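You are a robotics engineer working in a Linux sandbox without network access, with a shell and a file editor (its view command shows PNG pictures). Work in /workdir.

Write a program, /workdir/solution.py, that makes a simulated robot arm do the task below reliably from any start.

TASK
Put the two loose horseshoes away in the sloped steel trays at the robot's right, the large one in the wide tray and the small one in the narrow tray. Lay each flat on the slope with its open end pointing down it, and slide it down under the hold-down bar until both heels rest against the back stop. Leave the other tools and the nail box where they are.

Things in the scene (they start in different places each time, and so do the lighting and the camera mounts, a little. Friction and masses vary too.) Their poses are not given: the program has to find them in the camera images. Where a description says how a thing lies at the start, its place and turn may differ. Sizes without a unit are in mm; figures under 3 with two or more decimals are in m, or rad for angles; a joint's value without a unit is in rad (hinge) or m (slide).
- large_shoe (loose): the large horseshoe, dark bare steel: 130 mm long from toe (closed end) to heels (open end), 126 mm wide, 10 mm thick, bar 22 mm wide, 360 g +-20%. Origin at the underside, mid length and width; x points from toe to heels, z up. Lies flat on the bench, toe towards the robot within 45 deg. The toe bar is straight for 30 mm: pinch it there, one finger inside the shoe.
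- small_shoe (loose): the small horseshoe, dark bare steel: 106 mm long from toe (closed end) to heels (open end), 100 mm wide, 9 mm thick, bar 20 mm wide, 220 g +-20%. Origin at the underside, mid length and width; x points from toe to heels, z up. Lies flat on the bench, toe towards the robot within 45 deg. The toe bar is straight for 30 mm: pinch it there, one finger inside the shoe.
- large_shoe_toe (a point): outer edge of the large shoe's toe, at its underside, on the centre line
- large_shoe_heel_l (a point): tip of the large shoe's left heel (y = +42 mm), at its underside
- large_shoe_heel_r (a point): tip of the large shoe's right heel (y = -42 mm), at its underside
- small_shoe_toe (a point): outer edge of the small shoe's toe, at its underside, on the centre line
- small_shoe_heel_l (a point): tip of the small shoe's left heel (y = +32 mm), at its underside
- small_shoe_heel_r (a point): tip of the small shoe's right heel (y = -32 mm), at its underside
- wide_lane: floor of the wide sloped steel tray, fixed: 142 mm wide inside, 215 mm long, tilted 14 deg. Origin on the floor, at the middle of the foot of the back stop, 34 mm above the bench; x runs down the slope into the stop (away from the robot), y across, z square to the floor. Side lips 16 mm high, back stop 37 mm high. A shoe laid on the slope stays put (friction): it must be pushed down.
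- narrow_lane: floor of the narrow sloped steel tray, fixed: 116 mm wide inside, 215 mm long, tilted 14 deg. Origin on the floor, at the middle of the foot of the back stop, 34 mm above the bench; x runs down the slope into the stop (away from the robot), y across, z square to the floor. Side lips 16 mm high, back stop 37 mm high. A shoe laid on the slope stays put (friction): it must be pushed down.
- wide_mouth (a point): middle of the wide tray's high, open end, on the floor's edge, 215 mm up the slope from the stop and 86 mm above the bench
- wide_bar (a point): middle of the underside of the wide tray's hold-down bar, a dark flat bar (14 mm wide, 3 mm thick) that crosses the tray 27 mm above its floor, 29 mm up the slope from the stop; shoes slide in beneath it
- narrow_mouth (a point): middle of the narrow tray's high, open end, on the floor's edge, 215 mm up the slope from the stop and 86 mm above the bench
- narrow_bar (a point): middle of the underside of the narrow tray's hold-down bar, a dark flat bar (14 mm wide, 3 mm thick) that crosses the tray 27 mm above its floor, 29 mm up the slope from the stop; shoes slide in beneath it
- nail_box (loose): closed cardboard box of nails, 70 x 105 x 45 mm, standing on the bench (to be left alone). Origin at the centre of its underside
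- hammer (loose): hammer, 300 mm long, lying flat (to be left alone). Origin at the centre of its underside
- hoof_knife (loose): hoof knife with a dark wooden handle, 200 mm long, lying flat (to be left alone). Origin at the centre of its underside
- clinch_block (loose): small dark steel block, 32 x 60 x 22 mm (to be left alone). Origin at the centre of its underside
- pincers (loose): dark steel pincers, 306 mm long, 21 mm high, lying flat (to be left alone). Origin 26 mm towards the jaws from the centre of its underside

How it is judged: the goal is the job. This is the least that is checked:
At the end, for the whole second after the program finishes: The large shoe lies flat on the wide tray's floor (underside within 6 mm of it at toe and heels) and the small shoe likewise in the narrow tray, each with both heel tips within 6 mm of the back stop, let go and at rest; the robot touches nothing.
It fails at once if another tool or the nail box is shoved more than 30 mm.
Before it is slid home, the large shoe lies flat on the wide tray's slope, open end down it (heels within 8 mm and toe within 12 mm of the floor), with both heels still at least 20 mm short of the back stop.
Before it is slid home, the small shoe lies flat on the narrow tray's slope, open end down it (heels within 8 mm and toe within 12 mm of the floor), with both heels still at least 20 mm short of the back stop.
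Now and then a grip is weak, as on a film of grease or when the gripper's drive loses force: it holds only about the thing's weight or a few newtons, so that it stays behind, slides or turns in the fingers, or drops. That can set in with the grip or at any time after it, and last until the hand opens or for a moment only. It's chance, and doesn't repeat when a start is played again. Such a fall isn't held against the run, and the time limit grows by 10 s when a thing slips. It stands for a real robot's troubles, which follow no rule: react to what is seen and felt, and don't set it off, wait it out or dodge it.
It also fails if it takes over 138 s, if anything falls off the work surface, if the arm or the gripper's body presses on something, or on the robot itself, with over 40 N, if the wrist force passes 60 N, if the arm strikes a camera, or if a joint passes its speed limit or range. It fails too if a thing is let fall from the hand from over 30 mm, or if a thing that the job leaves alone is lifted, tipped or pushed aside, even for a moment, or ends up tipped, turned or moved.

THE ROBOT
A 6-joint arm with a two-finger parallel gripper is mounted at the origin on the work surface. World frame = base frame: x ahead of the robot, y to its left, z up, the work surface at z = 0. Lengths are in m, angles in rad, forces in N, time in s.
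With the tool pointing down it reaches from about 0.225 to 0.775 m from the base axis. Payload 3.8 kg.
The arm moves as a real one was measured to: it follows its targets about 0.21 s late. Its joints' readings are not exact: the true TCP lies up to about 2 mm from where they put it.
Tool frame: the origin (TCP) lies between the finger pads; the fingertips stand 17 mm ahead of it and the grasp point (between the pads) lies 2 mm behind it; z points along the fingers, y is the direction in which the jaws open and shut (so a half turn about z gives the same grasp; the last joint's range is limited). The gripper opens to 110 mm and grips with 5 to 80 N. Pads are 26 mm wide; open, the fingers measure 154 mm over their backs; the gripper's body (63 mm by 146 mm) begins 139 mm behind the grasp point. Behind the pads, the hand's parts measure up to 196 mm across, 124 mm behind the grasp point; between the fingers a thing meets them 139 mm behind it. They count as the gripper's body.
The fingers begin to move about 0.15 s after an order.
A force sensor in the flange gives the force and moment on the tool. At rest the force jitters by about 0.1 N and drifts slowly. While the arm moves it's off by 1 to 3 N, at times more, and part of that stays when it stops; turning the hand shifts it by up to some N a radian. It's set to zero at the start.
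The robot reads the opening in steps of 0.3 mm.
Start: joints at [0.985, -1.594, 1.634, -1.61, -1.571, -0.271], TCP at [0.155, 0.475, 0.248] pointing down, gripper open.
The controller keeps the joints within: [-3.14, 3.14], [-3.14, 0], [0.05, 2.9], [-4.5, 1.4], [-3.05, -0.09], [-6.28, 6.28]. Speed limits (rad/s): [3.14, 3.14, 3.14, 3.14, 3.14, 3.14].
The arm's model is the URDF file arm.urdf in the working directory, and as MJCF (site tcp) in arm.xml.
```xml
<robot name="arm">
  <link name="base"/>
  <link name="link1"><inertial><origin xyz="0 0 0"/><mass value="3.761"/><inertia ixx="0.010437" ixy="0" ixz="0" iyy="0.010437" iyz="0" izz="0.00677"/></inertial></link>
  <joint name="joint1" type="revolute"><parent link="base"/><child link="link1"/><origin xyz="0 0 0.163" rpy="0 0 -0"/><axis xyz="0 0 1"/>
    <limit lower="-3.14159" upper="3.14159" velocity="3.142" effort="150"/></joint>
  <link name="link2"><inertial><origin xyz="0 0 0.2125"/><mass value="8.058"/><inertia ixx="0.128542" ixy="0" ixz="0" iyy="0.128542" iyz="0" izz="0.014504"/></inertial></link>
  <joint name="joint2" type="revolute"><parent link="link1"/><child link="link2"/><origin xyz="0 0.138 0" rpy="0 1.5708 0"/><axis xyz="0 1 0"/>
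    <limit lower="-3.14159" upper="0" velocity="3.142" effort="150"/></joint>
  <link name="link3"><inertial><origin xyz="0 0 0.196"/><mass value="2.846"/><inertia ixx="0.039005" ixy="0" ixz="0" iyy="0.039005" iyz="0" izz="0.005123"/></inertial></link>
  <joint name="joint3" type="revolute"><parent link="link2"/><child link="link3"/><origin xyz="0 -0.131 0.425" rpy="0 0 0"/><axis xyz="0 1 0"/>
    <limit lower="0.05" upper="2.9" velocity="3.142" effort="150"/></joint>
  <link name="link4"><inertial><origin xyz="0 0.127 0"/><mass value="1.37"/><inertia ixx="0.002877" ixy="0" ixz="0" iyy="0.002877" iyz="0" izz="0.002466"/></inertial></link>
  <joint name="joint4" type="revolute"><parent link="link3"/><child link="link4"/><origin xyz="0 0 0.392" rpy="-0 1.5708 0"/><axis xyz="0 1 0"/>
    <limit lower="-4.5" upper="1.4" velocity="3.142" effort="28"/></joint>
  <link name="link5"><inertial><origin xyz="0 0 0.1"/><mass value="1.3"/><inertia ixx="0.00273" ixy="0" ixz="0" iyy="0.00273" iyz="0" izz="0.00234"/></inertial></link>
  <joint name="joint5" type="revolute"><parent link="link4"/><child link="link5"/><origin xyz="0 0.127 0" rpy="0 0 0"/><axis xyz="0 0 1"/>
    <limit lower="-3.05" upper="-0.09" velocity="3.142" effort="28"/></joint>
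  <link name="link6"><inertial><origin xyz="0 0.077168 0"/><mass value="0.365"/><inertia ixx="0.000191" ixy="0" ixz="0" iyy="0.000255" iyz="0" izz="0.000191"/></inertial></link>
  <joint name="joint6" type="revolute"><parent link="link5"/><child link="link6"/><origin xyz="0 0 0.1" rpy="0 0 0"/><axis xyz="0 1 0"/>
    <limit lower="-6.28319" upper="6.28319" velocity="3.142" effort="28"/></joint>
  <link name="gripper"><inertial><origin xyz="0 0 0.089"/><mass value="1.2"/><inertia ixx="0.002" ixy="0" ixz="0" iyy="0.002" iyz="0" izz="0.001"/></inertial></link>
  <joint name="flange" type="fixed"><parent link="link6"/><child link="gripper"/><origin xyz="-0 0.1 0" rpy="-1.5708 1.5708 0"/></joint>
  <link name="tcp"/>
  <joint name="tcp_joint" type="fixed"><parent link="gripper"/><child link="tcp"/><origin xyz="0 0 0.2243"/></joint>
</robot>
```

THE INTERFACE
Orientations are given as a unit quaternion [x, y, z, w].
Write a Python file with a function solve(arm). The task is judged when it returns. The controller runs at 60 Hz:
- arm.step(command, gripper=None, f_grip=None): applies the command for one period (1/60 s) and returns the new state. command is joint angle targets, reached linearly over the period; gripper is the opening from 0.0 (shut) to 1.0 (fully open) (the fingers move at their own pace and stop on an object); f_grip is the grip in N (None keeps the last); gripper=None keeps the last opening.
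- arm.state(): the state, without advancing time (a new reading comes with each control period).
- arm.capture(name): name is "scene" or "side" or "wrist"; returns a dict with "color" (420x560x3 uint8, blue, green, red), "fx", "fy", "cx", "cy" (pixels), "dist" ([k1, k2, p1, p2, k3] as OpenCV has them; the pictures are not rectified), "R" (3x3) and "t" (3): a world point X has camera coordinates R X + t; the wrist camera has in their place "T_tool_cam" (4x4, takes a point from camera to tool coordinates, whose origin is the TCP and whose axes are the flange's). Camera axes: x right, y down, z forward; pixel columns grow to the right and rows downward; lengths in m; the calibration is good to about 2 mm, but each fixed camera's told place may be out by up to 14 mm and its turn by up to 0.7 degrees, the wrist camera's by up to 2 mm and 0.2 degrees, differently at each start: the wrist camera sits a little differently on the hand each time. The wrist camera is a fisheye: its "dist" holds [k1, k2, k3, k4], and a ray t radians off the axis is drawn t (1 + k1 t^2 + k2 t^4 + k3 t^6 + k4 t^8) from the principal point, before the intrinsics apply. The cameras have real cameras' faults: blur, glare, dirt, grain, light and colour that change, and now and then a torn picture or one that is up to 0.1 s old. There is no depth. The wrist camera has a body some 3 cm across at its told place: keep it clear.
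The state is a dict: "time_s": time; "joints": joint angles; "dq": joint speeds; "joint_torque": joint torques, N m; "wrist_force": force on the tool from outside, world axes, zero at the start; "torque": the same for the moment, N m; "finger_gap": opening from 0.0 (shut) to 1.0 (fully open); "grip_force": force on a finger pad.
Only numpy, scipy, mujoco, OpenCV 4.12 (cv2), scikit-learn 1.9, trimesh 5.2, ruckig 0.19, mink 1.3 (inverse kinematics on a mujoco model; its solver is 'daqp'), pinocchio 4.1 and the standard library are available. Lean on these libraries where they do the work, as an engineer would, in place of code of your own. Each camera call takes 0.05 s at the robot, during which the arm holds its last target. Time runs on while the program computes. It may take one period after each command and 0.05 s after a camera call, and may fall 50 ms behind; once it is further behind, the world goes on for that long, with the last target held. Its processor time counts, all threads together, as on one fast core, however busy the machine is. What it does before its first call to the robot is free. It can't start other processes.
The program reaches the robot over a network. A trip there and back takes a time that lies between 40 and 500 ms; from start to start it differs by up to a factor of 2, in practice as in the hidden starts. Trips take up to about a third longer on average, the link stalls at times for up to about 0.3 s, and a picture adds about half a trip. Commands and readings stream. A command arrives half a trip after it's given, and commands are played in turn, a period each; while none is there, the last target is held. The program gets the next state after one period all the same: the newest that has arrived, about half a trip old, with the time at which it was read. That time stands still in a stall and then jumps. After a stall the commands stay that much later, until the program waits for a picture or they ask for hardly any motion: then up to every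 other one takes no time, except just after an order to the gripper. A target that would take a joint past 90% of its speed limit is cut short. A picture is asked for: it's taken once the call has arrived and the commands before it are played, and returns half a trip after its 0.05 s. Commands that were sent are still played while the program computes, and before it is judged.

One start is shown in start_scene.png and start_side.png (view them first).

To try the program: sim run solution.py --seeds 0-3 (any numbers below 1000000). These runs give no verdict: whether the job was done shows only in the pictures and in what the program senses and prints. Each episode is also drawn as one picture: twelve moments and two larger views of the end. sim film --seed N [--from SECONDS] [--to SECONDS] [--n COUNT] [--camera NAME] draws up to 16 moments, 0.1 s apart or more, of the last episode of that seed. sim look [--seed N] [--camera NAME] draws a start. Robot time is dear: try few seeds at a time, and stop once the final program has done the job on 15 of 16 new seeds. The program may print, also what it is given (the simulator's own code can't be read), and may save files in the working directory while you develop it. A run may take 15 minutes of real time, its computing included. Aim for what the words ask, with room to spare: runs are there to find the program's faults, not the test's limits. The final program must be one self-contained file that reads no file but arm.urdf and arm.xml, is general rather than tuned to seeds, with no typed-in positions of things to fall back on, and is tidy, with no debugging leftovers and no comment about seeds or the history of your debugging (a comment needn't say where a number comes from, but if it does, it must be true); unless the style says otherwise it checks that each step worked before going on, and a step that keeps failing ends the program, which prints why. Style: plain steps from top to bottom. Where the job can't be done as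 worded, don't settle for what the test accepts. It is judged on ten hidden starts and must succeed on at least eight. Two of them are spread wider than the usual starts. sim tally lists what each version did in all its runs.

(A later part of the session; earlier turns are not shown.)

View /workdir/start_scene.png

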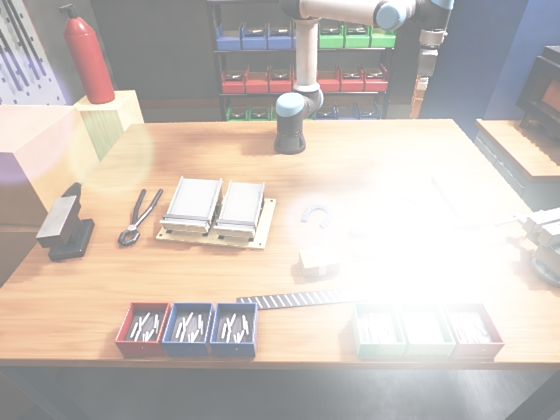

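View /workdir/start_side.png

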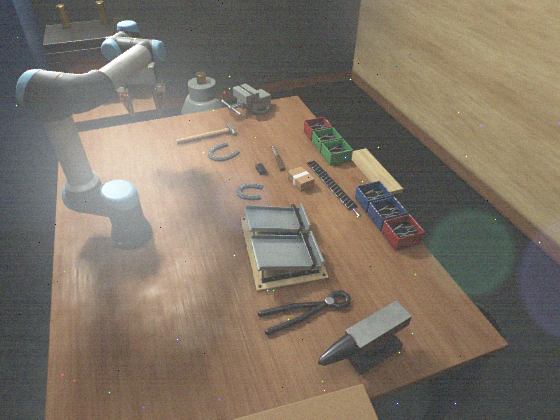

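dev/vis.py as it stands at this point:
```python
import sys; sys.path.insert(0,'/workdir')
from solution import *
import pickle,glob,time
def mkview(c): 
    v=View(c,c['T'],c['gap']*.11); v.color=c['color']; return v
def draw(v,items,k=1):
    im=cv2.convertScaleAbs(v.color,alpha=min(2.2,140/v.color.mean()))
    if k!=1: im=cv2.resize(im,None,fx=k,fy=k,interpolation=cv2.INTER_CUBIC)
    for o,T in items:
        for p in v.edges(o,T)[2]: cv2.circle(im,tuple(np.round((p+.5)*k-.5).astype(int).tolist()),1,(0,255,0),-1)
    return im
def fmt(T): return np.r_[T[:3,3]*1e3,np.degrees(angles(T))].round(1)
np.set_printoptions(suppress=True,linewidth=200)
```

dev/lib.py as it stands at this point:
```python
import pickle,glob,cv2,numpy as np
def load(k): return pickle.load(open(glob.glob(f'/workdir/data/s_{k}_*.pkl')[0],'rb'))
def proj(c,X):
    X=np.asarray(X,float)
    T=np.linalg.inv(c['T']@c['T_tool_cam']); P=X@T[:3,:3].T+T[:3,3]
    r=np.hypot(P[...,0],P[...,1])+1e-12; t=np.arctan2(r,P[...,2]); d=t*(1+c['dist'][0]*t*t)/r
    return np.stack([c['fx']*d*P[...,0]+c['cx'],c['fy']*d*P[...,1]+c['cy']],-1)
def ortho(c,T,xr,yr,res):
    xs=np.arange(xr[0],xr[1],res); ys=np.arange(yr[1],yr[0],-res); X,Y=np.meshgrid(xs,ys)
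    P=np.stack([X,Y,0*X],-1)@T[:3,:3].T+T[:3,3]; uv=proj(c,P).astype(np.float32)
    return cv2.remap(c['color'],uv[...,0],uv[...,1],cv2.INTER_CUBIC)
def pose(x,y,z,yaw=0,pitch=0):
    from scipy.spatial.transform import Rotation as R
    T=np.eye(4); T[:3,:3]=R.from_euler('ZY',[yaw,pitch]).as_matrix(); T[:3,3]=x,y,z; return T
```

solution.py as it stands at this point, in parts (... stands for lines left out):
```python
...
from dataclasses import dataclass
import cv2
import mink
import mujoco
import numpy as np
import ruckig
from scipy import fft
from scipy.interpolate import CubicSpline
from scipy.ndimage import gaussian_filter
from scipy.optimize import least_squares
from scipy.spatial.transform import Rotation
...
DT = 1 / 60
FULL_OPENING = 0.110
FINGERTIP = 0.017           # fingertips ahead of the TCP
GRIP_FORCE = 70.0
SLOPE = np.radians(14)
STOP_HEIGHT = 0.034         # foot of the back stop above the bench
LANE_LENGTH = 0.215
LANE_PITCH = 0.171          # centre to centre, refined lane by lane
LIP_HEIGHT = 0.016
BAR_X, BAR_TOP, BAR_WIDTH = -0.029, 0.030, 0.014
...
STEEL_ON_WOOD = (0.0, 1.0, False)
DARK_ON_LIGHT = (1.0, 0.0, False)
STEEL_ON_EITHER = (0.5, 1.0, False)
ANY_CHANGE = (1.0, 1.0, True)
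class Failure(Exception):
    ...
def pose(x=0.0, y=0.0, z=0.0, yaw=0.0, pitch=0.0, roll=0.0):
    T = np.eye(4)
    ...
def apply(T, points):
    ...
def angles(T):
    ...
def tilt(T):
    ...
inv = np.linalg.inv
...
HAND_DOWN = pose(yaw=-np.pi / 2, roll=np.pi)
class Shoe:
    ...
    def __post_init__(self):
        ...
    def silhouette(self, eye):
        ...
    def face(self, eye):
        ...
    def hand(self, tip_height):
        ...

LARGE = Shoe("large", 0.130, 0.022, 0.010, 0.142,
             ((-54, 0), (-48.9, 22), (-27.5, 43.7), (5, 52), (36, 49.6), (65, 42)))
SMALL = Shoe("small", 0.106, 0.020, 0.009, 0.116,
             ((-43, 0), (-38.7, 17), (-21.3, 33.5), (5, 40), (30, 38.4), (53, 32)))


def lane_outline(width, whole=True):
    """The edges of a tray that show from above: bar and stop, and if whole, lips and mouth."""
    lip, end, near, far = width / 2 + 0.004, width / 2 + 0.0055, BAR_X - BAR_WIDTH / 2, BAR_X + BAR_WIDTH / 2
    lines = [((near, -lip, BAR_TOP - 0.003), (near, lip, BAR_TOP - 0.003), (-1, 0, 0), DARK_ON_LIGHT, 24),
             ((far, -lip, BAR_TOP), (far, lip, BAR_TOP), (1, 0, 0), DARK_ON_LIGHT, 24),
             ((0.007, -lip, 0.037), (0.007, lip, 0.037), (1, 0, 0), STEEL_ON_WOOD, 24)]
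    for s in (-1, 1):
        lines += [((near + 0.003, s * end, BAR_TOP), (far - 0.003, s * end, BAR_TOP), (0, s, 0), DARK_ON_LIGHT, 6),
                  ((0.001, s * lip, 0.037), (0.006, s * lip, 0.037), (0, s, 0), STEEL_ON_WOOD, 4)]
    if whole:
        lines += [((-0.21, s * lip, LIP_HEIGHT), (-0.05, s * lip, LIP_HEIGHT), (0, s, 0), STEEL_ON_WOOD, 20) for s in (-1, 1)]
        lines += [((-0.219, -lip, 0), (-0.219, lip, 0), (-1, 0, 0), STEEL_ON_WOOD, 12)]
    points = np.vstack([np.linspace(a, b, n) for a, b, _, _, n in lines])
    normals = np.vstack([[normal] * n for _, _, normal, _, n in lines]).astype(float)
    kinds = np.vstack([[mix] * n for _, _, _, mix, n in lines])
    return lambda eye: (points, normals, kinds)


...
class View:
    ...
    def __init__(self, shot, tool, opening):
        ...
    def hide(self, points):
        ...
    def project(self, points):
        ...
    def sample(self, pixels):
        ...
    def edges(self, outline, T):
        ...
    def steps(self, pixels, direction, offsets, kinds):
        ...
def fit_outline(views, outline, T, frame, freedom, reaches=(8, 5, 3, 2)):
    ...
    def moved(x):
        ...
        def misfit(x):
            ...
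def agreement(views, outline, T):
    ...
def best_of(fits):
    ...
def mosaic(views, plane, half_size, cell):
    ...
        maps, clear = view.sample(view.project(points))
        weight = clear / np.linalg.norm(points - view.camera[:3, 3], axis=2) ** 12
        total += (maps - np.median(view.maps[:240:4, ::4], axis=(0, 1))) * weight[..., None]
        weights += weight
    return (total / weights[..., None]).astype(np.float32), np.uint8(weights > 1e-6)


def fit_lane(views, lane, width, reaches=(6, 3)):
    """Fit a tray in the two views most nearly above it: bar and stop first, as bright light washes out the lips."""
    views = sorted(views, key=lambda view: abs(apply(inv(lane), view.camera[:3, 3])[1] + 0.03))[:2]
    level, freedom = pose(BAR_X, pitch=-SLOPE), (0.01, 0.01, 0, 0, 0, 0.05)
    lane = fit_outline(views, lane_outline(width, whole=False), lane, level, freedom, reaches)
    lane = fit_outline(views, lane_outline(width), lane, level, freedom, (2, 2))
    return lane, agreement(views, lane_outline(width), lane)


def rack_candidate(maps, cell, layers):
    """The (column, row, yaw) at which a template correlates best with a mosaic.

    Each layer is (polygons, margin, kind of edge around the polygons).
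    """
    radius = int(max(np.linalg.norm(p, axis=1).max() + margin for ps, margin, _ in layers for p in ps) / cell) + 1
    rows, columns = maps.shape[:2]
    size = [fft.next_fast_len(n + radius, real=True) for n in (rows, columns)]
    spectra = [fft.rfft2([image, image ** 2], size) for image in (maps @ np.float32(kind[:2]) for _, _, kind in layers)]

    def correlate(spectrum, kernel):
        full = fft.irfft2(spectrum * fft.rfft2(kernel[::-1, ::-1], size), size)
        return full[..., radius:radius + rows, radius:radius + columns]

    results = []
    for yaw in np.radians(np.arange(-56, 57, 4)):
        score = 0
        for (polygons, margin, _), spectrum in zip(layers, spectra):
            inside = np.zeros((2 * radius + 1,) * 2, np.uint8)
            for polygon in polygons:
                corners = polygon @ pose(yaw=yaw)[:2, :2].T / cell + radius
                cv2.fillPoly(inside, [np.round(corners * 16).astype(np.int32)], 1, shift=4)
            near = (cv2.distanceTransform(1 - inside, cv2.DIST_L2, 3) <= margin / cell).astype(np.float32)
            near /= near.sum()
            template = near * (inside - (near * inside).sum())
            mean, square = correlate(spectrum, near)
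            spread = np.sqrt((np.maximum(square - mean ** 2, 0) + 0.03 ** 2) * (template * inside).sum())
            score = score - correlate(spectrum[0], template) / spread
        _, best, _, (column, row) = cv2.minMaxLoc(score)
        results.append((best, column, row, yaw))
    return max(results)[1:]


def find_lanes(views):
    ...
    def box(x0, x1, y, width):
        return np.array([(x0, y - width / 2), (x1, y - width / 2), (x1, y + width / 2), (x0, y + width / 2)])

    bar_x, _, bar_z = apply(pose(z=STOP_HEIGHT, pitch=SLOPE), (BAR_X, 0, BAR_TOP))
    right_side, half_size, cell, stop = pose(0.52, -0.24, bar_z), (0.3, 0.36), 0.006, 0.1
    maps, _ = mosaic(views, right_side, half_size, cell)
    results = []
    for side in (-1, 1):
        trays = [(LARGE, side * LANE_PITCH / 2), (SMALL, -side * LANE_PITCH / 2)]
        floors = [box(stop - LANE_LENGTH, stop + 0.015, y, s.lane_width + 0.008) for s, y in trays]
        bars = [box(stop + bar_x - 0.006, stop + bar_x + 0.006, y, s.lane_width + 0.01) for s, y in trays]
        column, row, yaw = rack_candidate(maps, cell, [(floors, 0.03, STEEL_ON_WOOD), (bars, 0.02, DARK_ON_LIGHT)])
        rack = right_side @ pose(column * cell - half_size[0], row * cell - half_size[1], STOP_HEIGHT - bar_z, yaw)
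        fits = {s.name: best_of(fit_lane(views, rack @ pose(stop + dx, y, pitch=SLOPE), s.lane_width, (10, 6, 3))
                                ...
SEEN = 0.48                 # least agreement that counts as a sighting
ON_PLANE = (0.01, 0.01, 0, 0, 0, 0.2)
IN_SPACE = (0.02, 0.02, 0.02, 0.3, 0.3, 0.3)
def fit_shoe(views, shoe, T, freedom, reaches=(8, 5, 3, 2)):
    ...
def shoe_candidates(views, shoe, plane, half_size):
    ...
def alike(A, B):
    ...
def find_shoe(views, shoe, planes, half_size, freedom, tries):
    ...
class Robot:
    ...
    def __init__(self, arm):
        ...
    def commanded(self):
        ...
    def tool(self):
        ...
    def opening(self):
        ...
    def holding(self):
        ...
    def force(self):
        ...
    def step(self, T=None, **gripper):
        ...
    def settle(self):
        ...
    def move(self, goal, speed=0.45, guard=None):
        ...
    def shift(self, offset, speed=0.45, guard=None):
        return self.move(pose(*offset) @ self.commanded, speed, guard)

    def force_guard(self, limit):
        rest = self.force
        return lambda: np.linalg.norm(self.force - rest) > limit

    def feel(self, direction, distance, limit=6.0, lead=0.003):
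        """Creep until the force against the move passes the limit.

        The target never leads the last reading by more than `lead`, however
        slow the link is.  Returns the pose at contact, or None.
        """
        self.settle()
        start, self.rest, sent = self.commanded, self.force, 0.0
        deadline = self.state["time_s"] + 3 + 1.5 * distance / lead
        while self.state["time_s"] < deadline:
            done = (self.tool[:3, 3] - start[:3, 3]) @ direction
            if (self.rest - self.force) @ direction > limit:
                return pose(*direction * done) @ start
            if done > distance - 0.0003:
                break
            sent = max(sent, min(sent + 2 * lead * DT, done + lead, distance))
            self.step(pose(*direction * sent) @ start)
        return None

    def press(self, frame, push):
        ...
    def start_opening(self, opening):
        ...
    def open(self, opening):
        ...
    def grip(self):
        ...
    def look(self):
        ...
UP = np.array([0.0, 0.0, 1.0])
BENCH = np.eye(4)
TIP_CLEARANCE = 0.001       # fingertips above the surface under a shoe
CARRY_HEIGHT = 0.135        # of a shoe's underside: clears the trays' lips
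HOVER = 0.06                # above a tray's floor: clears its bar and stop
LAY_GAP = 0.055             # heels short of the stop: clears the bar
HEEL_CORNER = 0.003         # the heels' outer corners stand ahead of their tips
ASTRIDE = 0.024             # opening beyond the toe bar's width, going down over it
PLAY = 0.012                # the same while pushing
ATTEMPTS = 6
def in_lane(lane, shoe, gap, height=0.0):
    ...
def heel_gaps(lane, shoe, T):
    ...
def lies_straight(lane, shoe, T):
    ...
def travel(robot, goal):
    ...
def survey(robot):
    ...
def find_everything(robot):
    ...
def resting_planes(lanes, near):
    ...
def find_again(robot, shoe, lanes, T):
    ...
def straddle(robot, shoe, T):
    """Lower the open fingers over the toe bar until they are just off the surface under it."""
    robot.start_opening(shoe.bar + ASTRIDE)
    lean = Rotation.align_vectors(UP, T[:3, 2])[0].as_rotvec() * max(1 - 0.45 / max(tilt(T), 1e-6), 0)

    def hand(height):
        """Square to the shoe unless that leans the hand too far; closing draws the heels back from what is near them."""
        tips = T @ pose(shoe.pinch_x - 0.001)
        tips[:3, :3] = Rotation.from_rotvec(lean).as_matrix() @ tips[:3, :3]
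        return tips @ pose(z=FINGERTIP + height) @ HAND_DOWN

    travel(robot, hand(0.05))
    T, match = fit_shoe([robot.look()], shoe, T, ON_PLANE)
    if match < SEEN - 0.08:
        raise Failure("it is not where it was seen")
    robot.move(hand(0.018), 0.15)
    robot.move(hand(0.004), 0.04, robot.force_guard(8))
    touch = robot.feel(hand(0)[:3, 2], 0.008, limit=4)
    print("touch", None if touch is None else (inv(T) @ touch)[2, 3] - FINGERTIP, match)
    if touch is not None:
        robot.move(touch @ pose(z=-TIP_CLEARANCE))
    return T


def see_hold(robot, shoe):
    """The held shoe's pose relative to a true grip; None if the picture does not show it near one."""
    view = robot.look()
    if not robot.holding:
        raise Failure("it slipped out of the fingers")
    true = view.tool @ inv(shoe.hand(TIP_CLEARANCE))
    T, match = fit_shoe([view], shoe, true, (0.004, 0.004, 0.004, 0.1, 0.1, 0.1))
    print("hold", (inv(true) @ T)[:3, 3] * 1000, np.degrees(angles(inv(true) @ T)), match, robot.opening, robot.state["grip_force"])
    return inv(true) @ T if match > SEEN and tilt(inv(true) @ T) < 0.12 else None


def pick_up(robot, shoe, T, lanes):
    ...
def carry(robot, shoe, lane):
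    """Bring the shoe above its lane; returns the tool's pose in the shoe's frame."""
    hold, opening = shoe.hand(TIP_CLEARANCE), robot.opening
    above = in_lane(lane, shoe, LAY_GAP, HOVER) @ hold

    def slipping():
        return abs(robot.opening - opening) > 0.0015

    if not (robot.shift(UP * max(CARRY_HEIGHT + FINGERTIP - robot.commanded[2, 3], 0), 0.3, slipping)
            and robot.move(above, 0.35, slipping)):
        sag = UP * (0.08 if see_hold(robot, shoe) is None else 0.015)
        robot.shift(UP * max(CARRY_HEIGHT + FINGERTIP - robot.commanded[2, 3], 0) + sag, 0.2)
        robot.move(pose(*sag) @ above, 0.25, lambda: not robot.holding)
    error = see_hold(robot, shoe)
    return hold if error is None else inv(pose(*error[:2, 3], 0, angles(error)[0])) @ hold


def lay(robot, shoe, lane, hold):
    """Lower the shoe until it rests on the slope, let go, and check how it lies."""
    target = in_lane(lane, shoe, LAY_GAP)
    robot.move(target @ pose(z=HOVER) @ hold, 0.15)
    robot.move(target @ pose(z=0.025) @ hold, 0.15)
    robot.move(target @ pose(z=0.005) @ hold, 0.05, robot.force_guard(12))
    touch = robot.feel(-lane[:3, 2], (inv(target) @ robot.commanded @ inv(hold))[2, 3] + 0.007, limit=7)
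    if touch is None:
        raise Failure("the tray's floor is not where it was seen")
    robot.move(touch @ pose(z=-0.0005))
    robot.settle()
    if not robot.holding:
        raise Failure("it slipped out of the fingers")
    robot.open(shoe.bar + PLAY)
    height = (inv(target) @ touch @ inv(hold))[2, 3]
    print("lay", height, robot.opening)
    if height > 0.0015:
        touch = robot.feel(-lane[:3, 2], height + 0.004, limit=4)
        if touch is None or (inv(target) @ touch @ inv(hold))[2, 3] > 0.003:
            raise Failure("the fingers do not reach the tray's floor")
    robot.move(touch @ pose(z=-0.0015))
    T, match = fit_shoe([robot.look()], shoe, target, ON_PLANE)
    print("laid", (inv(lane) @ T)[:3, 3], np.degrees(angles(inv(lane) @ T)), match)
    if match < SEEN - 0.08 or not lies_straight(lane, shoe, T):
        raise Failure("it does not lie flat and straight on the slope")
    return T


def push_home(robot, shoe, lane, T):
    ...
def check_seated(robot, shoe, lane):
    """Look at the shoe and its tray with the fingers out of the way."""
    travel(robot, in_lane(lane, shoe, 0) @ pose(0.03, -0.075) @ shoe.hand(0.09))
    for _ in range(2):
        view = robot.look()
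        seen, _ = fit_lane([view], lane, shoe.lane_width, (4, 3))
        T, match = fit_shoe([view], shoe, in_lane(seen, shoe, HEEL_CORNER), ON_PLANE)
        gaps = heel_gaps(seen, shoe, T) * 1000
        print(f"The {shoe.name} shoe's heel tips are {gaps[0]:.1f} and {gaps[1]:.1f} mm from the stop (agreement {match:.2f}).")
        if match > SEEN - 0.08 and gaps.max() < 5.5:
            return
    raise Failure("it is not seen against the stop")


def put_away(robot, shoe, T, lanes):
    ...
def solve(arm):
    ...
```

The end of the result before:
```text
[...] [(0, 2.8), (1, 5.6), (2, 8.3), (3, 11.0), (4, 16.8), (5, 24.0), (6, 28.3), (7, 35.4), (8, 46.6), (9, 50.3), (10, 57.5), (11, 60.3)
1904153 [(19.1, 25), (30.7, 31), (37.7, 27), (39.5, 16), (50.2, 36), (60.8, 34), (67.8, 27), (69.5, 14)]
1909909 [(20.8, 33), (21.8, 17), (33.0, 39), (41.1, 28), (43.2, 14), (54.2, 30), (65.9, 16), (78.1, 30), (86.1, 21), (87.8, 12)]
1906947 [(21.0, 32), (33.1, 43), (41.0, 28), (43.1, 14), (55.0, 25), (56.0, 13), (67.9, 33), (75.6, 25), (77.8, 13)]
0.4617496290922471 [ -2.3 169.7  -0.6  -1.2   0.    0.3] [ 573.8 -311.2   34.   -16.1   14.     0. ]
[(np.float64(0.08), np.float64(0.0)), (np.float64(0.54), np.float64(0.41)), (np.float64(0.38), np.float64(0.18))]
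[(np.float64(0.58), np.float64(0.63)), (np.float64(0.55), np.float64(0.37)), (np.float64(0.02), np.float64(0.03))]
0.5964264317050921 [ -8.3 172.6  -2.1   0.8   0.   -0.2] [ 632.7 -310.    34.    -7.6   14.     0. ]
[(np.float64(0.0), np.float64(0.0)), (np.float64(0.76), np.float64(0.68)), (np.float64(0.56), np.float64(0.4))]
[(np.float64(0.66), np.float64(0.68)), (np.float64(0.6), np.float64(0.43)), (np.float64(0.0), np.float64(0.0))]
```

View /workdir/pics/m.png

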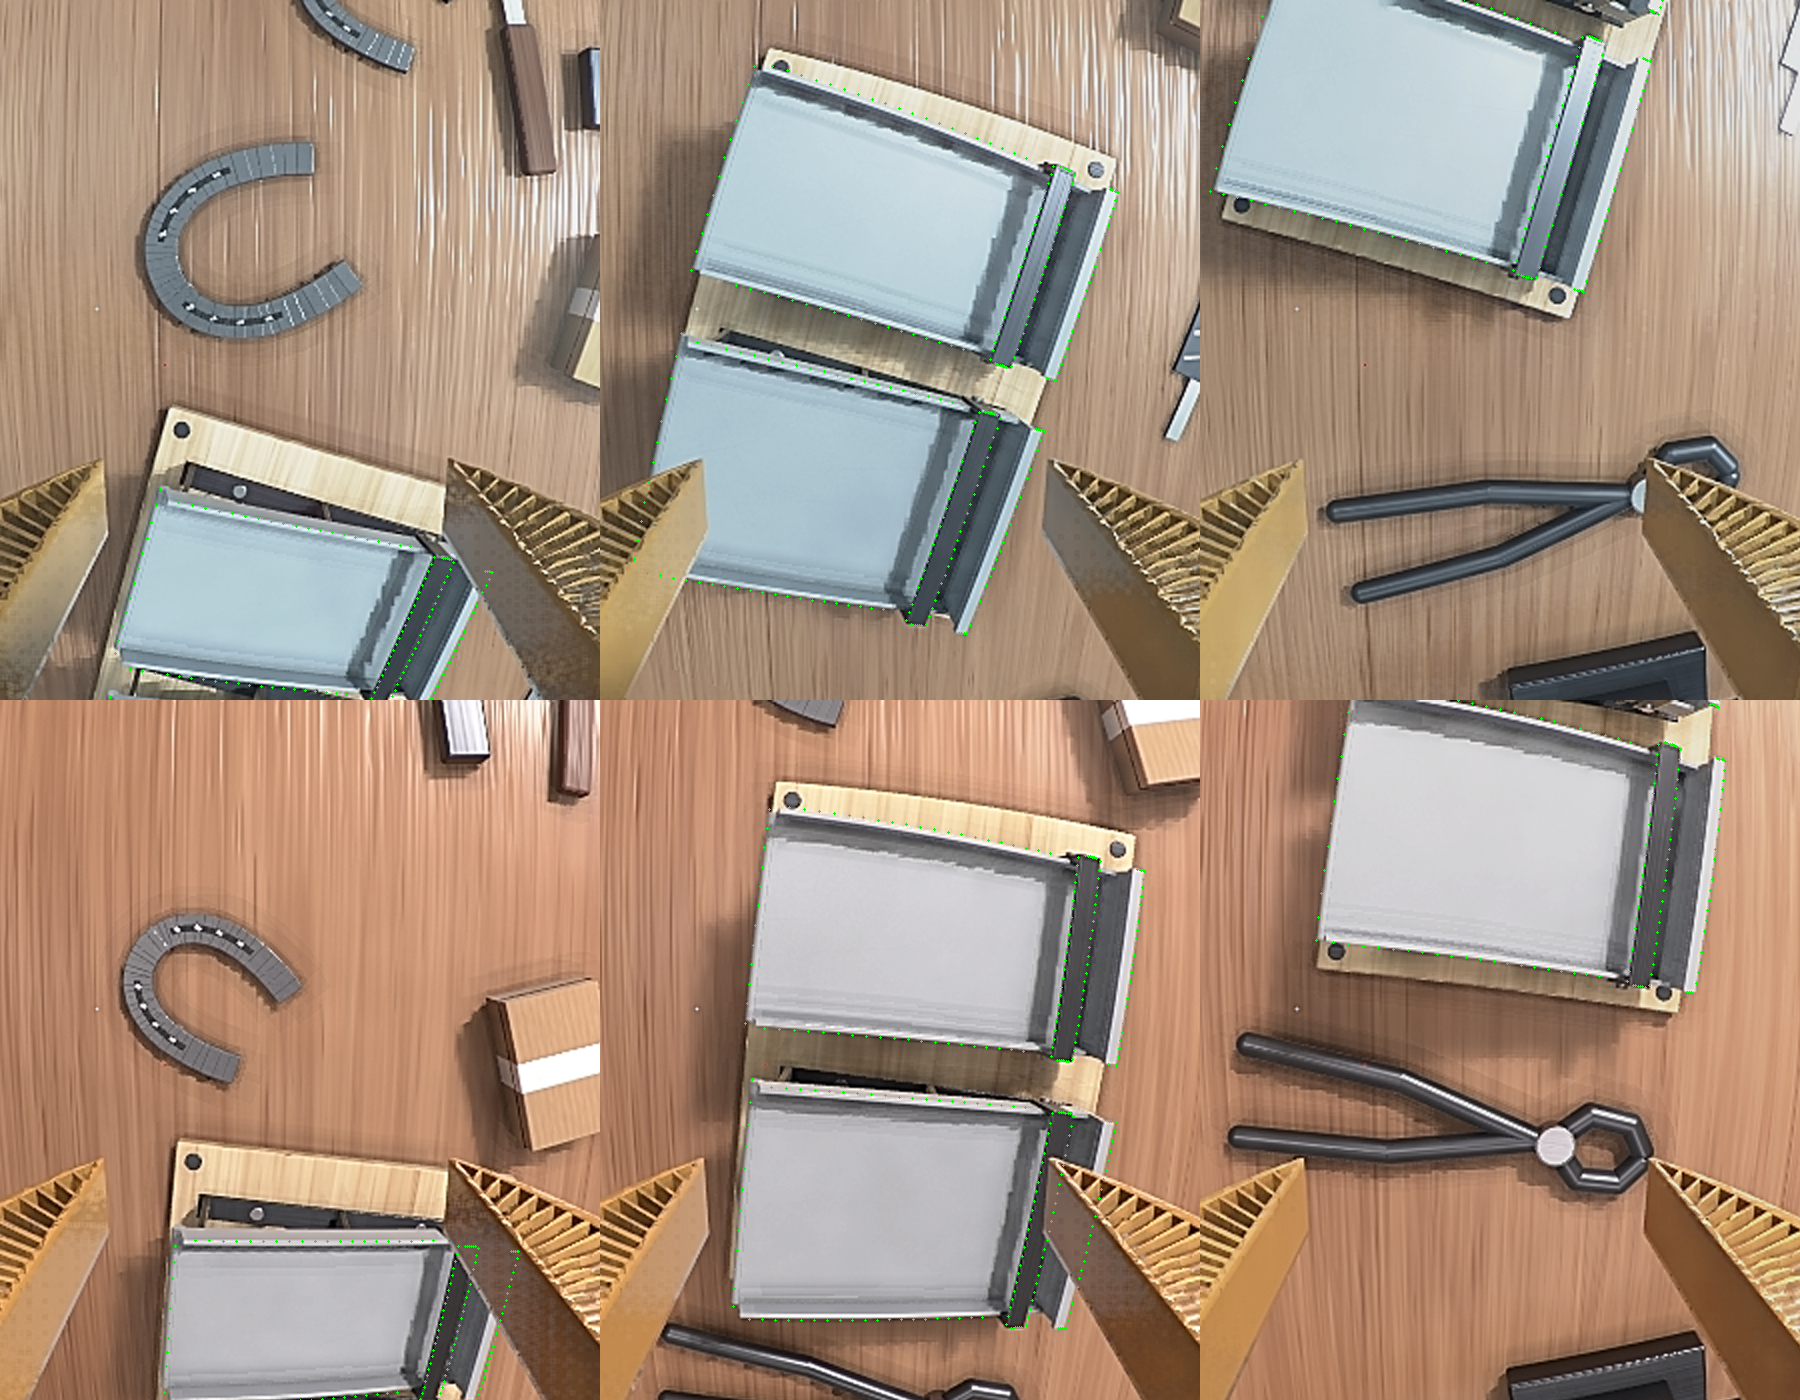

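```bash
cd /workdir; cat > dev/t10.py <<'EOF'
from vis import *
from lib import load
for k in (0,1,1786489,1820792,1827021,1834441,1831662,1895029,1904153,1909909,1906947):
    sh=load(k)[0]; sh=sh[3:7] if k<2 else sh[:4]; V=[mkview(c) for c in sh]; lanes,m=find_lanes(V); print(k,'%.2f'%m,fmt(lanes['large'])[[0,1,3]],fmt(lanes['small'])[[0,1,3]],
    'swapped %.2f %.2f'%(fit_lane(V,lanes['large'],.116,(10,6,3))[1],fit_lane(V,lanes['small'],.142,(10,6,3))[1]))
EOF
python dev/t10.py; python - <<'EOF'
s=open('solution.py').read()
a=s.index("def lane_outline"); b=s.index("    points = np.vstack([np.linspace")
s=s[:a]+'''def lane_outline(width):
    """The edges of a tray that show from above: bar, stop, mouth and lips."""
    lip, end, near, far = width / 2 + 0.004, width / 2 + 0.0055, BAR_X - BAR_WIDTH / 2, BAR_X + BAR_WIDTH / 2
    lines = [((near, -lip, BAR_TOP - 0.002), (near, lip, BAR_TOP - 0.002), (-1, 0, 0), ANY_CHANGE, 14),
             ((far, -lip, BAR_TOP), (far, lip, BAR_TOP), (1, 0, 0), ANY_CHANGE, 14),
             ((0.007, -lip, 0.037), (0.007, lip, 0.037), (1, 0, 0), STEEL_ON_WOOD, 28),
             ((-0.219, -lip, 0), (-0.219, lip, 0), (-1, 0, 0), STEEL_ON_WOOD, 16)]
    for s in (-1, 1):
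        lines += [((near + 0.003, s * end, BAR_TOP), (far - 0.003, s * end, BAR_TOP), (0, s, 0), ANY_CHANGE, 5),
                  ((0.001, s * lip, 0.037), (0.006, s * lip, 0.037), (0, s, 0), STEEL_ON_WOOD, 4),
                  ((-0.21, s * lip, LIP_HEIGHT), (-0.05, s * lip, LIP_HEIGHT), (0, s, 0), STEEL_ON_WOOD, 20)]
'''+s[b:]
a=s.index("def fit_lane"); b=s.index("def rack_candidate")
s=s[:a]+'''def fit_lane(views, lane, width, reaches):
    """A tray's (lane frame, agreement), fitted in the two views most nearly above it."""
    views = sorted(views, key=lambda view: abs(apply(inv(lane), view.camera[:3, 3])[1] + 0.03))[:2]
    outline = lane_outline(width)
    lane = fit_outline(views, outline, lane, pose(BAR_X, pitch=-SLOPE), (0.01, 0.01, 0, 0, 0, 0.05), reaches)
    return lane, agreement(views, outline, lane)


'''+s[b:]
s=s.replace("(10, 6, 3))","(10, 6, 3, 2))").replace("shoe.lane_width, (4, 3))","shoe.lane_width, (4, 3, 2))")
s=s.replace("limit=6.0, lead=0.003","limit, lead=0.002")
s=s.replace("robot.move(hand(0.004), 0.04","robot.move(hand(0.003), 0.04").replace("hand(0)[:3, 2], 0.008","hand(0)[:3, 2], 0.007")
s=s.replace("target @ pose(z=0.005) @ hold","target @ pose(z=0.003) @ hold").replace("[2, 3] + 0.007, limit=7","[2, 3] + 0.006, limit=6")
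s=s.replace('''    return inv(true) @ T if match > SEEN and tilt(inv(true) @ T) < 0.12 else None''','''    if match < SEEN or tilt(inv(true) @ T) > 0.14:
        return None
    return inv(true) @ fit_shoe([view], shoe, true, ON_PLANE)[0]''')
s=s.replace("inv(pose(*error[:2, 3], 0, angles(error)[0])) @ hold","inv(error) @ hold")
open('solution.py','w').write(s)
EOF
echo; python dev/t10.py
cat > dev/hook.py <<'EOF'


import random as _rn
_c=mink.Configuration(mujoco.MjModel.from_xml_path('arm.xml'))
_H=dict(state='idle',done=0,thr=None,n=0)
_fl=find_lanes
def find_lanes(v):
    r=_fl(v); _H['lanes']=r[0]; return r
_carry=carry
def carry(robot,shoe,lane):
    if shoe.name not in _H:
        _H[shoe.name]=1; o=[L for L in _H['lanes'].values()]; left=max(o,key=lambda L:L[1,3])
        lo=apply(inv(left),lane[:3,3])[1]+.02
        _H.update(state='armed',frame=inv(left),thr=_rn.SystemRandom().uniform(lo,.17),mode=_rn.SystemRandom().choice(MODES),bar=shoe.bar)
    return _carry(robot,shoe,lane)
def HOOK(rec,k):
    if _H['state']=='armed':
        _c.update(np.array(rec.last['joints'])); p=_c.get_transform_frame_to_world('tcp','site').translation()
        if apply(_H['frame'],p)[1]<_H['thr']+.12 and p[2]>.14:
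            _H['state']='on'; _H['n']=0; print('INDUCED',_H['mode'],_H['thr'])
    if _H['state']=='on':
        _H['n']+=1
        if k.get('gripper',0)>0: _H['state']='idle'; return k
        if _H['n']==1: return dict(f_grip=5.0) if _H['mode']=='weak' else dict(gripper=(_H['bar']+.002)/.11)
        if _H['n']==20 and _H['mode']=='open': return dict(gripper=0.0)
    return k
MODES=['weak','open']
EOF
cat solution.py dev/hook.py dev/harness.py > dev/drop.py; sim run dev/drop.py --seeds 7,9,10
```

```text
0 0.68 [ 606.  -308.9  -22.6] [ 673.4 -156.2  -24.2] swapped 0.50 0.58
1 0.77 [ 643.3 -233.8    3.6] [629.9 -62.3   3.9] swapped 0.66 0.68
1786489 0.74 [ 563.2 -411.9  -22. ] [ 626.6 -253.7  -21.8] swapped 0.59 0.47
1820792 0.54 [ 632.6 -310.    -7.5] [ 647.  -137.8   -6.8] swapped 0.47 0.21
1827021 0.84 [ 613.8 -358.2  -22. ] [ 672.4 -198.2  -20.8] swapped 0.68 0.51
1834441 0.62 [ 624.7 -147.   -16.4] [ 582.1 -307.9  -16.1] swapped 0.48 0.45
1831662 0.80 [ 654.6 -150.3  -13. ] [ 615.2 -315.7  -11.9] swapped 0.67 0.62
1895029 0.46 [ 573.8 -311.2  -16.1] [ 618.7 -147.6  -17.4] swapped 0.38 0.35
1904153 0.60 [ 632.7 -310.    -7.6] [ 646.9 -137.8   -6.8] swapped 0.45 0.38
1909909 0.61 [ 624.7 -147.   -16.4] [ 582.  -308.   -16.1] swapped 0.47 0.43
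1906947 0.71 [ 608.2 -141.7   -1.3] [ 600.7 -311.5   -1.5] swapped 0.58 0.51

0 0.73 [ 605.6 -308.8  -22.6] [ 673.1 -156.   -24.2] swapped 0.63 0.46
1 0.81 [ 643.1 -233.8    3.6] [629.6 -62.3   3.8] swapped 0.71 0.47
1786489 0.80 [ 563.2 -412.   -22.1] [ 626.5 -253.6  -21.8] swapped 0.66 0.58
1820792 0.82 [ 632.4 -310.    -7.6] [ 646.7 -137.8   -6.8] swapped 0.66 0.58
1827021 0.85 [ 613.6 -358.1  -22. ] [ 672.2 -198.1  -20.9] swapped 0.69 0.54
1834441 0.81 [ 624.5 -146.8  -16.4] [ 581.7 -307.9  -16.1] swapped 0.71 0.63
1831662 0.82 [ 654.5 -150.2  -13. ] [ 615.1 -315.7  -11.9] swapped 0.68 0.64
1895029 0.82 [ 573.7 -311.2  -16.2] [ 618.6 -147.6  -17.4] swapped 0.68 0.60
1904153 0.82 [ 632.4 -310.    -7.6] [ 646.7 -137.8   -6.8] swapped 0.66 0.58
1909909 0.81 [ 624.4 -146.9  -16.4] [ 581.6 -308.   -16.2] swapped 0.68 0.64
1906947 0.79 [ 608.  -141.7   -1.3] [ 600.5 -311.5   -1.5] swapped 0.66 0.60
seed 7: ran (105.02 s, 3.06 s of it while the program computed)
  peaks (forces smoothed over 0.04 s; joint_speed as a share of its limit): {'wrist_N': 24.99, 'joint_speed': 0.37}
  printed:
    10.6 Survey, agreement: trays 0.82, large shoe 0.74, small shoe 0.73
    19.3 touch -0.0007800350782957884 0.6868568425467863
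    22.9 hold [-1.2655  0.6991  0.4281] [ 2.6974 -0.5708  1.4155] 0.660386162228854 0.01922660633484163 64.45713428780437
    24.4 INDUCED open 0.05816566072876872
    26.7 The large shoe, attempt 1: it slipped out of the fingers.
    32.7 found again [ 0.4518 -0.1624  0.0806] [-15.2559  16.2968  42.625 ] 0.3525668870635682
    38.8 found again [ 0.4782 -0.0547  0.0833] [ 7.2694 13.4677 14.8841] 0.6918433816394783
    46.7 touch None 0.6653031686464089
    49.4 hold [-0.8647 -0.5415 -3.8466] [ 0.7858  5.369  -1.7829] 0.6757905728514304 0.014585701357466063 75.77706602824037
    52.4 hold [-1.4204  0.3941 -1.7046] [ 1.1612  5.7502 -0.995 ] 0.5885060937262901 0.014585701357466063 75.76404401675973
    58.4 lay -0.0025820676883265975 0.03215484162895928
    59.7 laid [-0.1189  0.002   0.    ] [-2.008  0.     0.   ] 0.6352729055957094
    66.4 press 1.7333333333333334 [ 0.3522 -0.5143  0.354 ] [ 3.9785 -0.6421  0.3179]
    66.4 push short -0.002567382130969645
    70.2 The large shoe's heel tips are 2.0 and 2.2 mm from the stop (agreement 0.57).
    78.2 touch -0.0009037775155524945 0.7172170400788545
    81.8 hold [ 0.4017 -0.2589 -4.3829] [ 2.0999 -1.6965  1.3863] 0.681641323894639 0.011270769230769232 75.02386153013504
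    84.2 INDUCED weak 0.11204664961046688
    85.9 hold [-0.6784  0.0577  0.7126] [ 0.6606  1.8015 -3.1735] 0.5902679195291202 0.018563619909502265 13.12286465216049
    91.8 lay -0.0015123346706623075 0.030165882352941178
    93.0 laid [-0.1067  0.0023  0.    ] [-3.0111  0.     -0.    ] 0.5809895023026993
    99.6 press 1.7333333333333334 [0.4517 0.3317 0.4751] [ 3.9914 -0.2023  1.2125]
    99.6 push short -0.002692205771710837
    103.3 The small shoe's heel tips are 1.6 and 1.8 mm from the stop (agreement 0.53).
    103.3 Both shoes are put away.
    log 1947646
seed 9: ran (93.84 s, 10.96 s of it while the program computed)
  peaks (forces smoothed over 0.04 s; joint_speed as a share of its limit): {'wrist_N': 19.63, 'joint_speed': 0.4}
  printed:
    10.7 Survey, agreement: trays 0.80, large shoe 0.74, small shoe 0.71
    19.7 touch -0.0006253339023870458 0.7145608586854102
    23.3 hold [ 0.1674  0.9296 -0.0684] [ 2.8833 -0.6278  2.0132] 0.7426524160800315 0.01922660633484163 63.90511385514401
    25.4 INDUCED weak 0.14366516472184204
    27.3 The large shoe, attempt 1: it slipped out of the fingers.
    33.1 found again [ 0.5743 -0.0176  0.0653] [ -0.1182  27.3016 -50.1411] 0.43206617694392424
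    39.0 found again [ 0.5737 -0.0174  0.0639] [  0.1541  26.9675 -50.2003] 0.47737597977576157
    39.0 The large shoe, attempt 2: it is not to be seen.
    45.6 found again [ 0.5733 -0.0226  0.0673] [-33.3295 -12.4756 -44.4836] 0.45200944673323773
    51.5 found again [ 0.574  -0.0172  0.0643] [ -1.078   23.5321 -50.6882] 0.463497661100715
    51.5 The large shoe, attempt 3: it is not to be seen.
    58.0 found again [ 0.5732 -0.0227  0.0672] [-33.2898 -12.0264 -44.5929] 0.45122946094146377
    64.0 found again [ 0.563  -0.0279  0.0375] [-12.0383  26.8721 -23.5248] 0.4336983428459886
    64.0 The large shoe, attempt 4: it is not to be seen.
    70.8 found again [ 0.5731 -0.0227  0.0669] [-33.3078 -11.916  -44.5526] 0.4471144579181667
    76.8 found again [ 0.574  -0.0172  0.0643] [ -0.8232  23.9713 -50.7043] 0.4652393021139759
    76.8 The large shoe, attempt 5: it is not to be seen.
    83.7 found again [ 0.5739 -0.0221  0.069 ] [-33.3971 -15.926  -43.5685] 0.4474470617226026
    89.8 found again [ 0.5737 -0.0175  0.064 ] [  0.2183  26.8945 -50.0762] 0.4794894672081248
    89.8 The large shoe, attempt 6: it is not to be seen.
    91.4 Stopped: the large shoe is not put away after 6 attempts.
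    log 1946144
seed 10: ran (91.2 s, 1.95 s of it while the program computed)
  peaks (forces smoothed over 0.04 s; joint_speed as a share of its limit): {'wrist_N': 28.22, 'joint_speed': 0.37}
  printed:
    9.8 Survey, agreement: trays 0.72, large shoe 0.75, small shoe 0.73
    18.2 touch -0.0007204464297924755 0.6983732854657723
    21.3 hold [-2.005   0.2058 -1.2951] [ 2.0688 -0.5017  1.5767] 0.7527168745044044 0.018895113122171948 65.24489487055689
    23.5 INDUCED open -0.04182730522827542
    25.1 The large shoe, attempt 1: it slipped out of the fingers.
    30.5 found again [ 0.526  -0.1559  0.0744] [-9.7212 14.4027 15.4694] 0.6859868052994792
    36.7 touch -0.0020538446511214753 0.6719845691597905
    39.8 hold [-0.8801 -0.9137  0.037 ] [ 0.258  -1.4887 -2.119 ] 0.6915458584497336 0.01922660633484163 63.38817534948248
    42.3 hold [-1.4765 -0.0924  1.7319] [ 0.1356 -0.0415 -1.7144] 0.7231264760491989 0.01922660633484163 63.38781723037755
    47.3 lay -0.0016738675063104058 0.03215484162895928
    48.2 laid [-0.1204  0.0005  0.    ] [-0.0925  0.     -0.    ] 0.6374999501706935
    54.3 press 1.5166666666666666 [0.0802 0.2546 0.4756] [ 3.8043 -0.0162 -0.0685]
    54.3 push short -0.0036654021395804565
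    57.8 The large shoe's heel tips are 1.9 and 1.1 mm from the stop (agreement 0.59).
    65.2 touch -0.0006568144840907314 0.7689865781385817
    68.2 hold [-1.5956 -0.6862 -1.6798] [ 2.0173 -0.1473 -3.3323] 0.7265905711419496 0.017569140271493214 60.300352005288005
    70.4 INDUCED weak 0.1369403048867248
    72.2 hold [-1.6461  2.7088  0.48  ] [ 0.89    1.5083 -0.4689] 0.6390792364374986 0.021547058823529412 5.3260356685495935
    74.1 hold [ 0.0299 -0.7796  1.9839] [  6.4134 -12.3214 -20.6866] 0.6661328903989663 0.021547058823529412 5.325640264927642
    78.9 lay -0.00038175527179185736 0.03049737556561086
    79.9 laid [-0.1106  0.0014  0.    ] [3.1386 0.     0.    ] 0.6754028691552847
    86.1 press 1.5166666666666666 [0.2457 0.3933 0.4187] [3.564  0.3047 0.5325]
    86.1 push short -0.004128747057233234
    89.6 The small shoe's heel tips are 0.6 and 1.2 mm from the stop (agreement 0.62).
    89.6 Both shoes are put away.
    log 1943747
seed 7 drawn, picture: /workdir/pics/film_14_7.png
seed 9 drawn, picture: /workdir/pics/film_14_9.png
seed 10 drawn, picture: /workdir/pics/film_14_10.png
3 run
```

```bash
cd /workdir; python - <<'EOF'
import sys; sys.path.insert(0,'dev')
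from lib import *
ims=[]
for k,ids in ((1947646,(6,7,8)),(1946144,(6,7,8)),(1943747,(6,7,16))):
    sh=load(k)[0]; ims.append(np.hstack([cv2.convertScaleAbs(sh[i]['color'],alpha=130/sh[i]['color'].mean()) for i in ids]))
cv2.imwrite('pics/m.png',np.vstack(ims))
EOF
sim film --seed 9 --from 25.3 --to 27 --n 12 --camera side
```

View /workdir/pics/m.png

```text
picture: /workdir/pics/part_0_9.png
```

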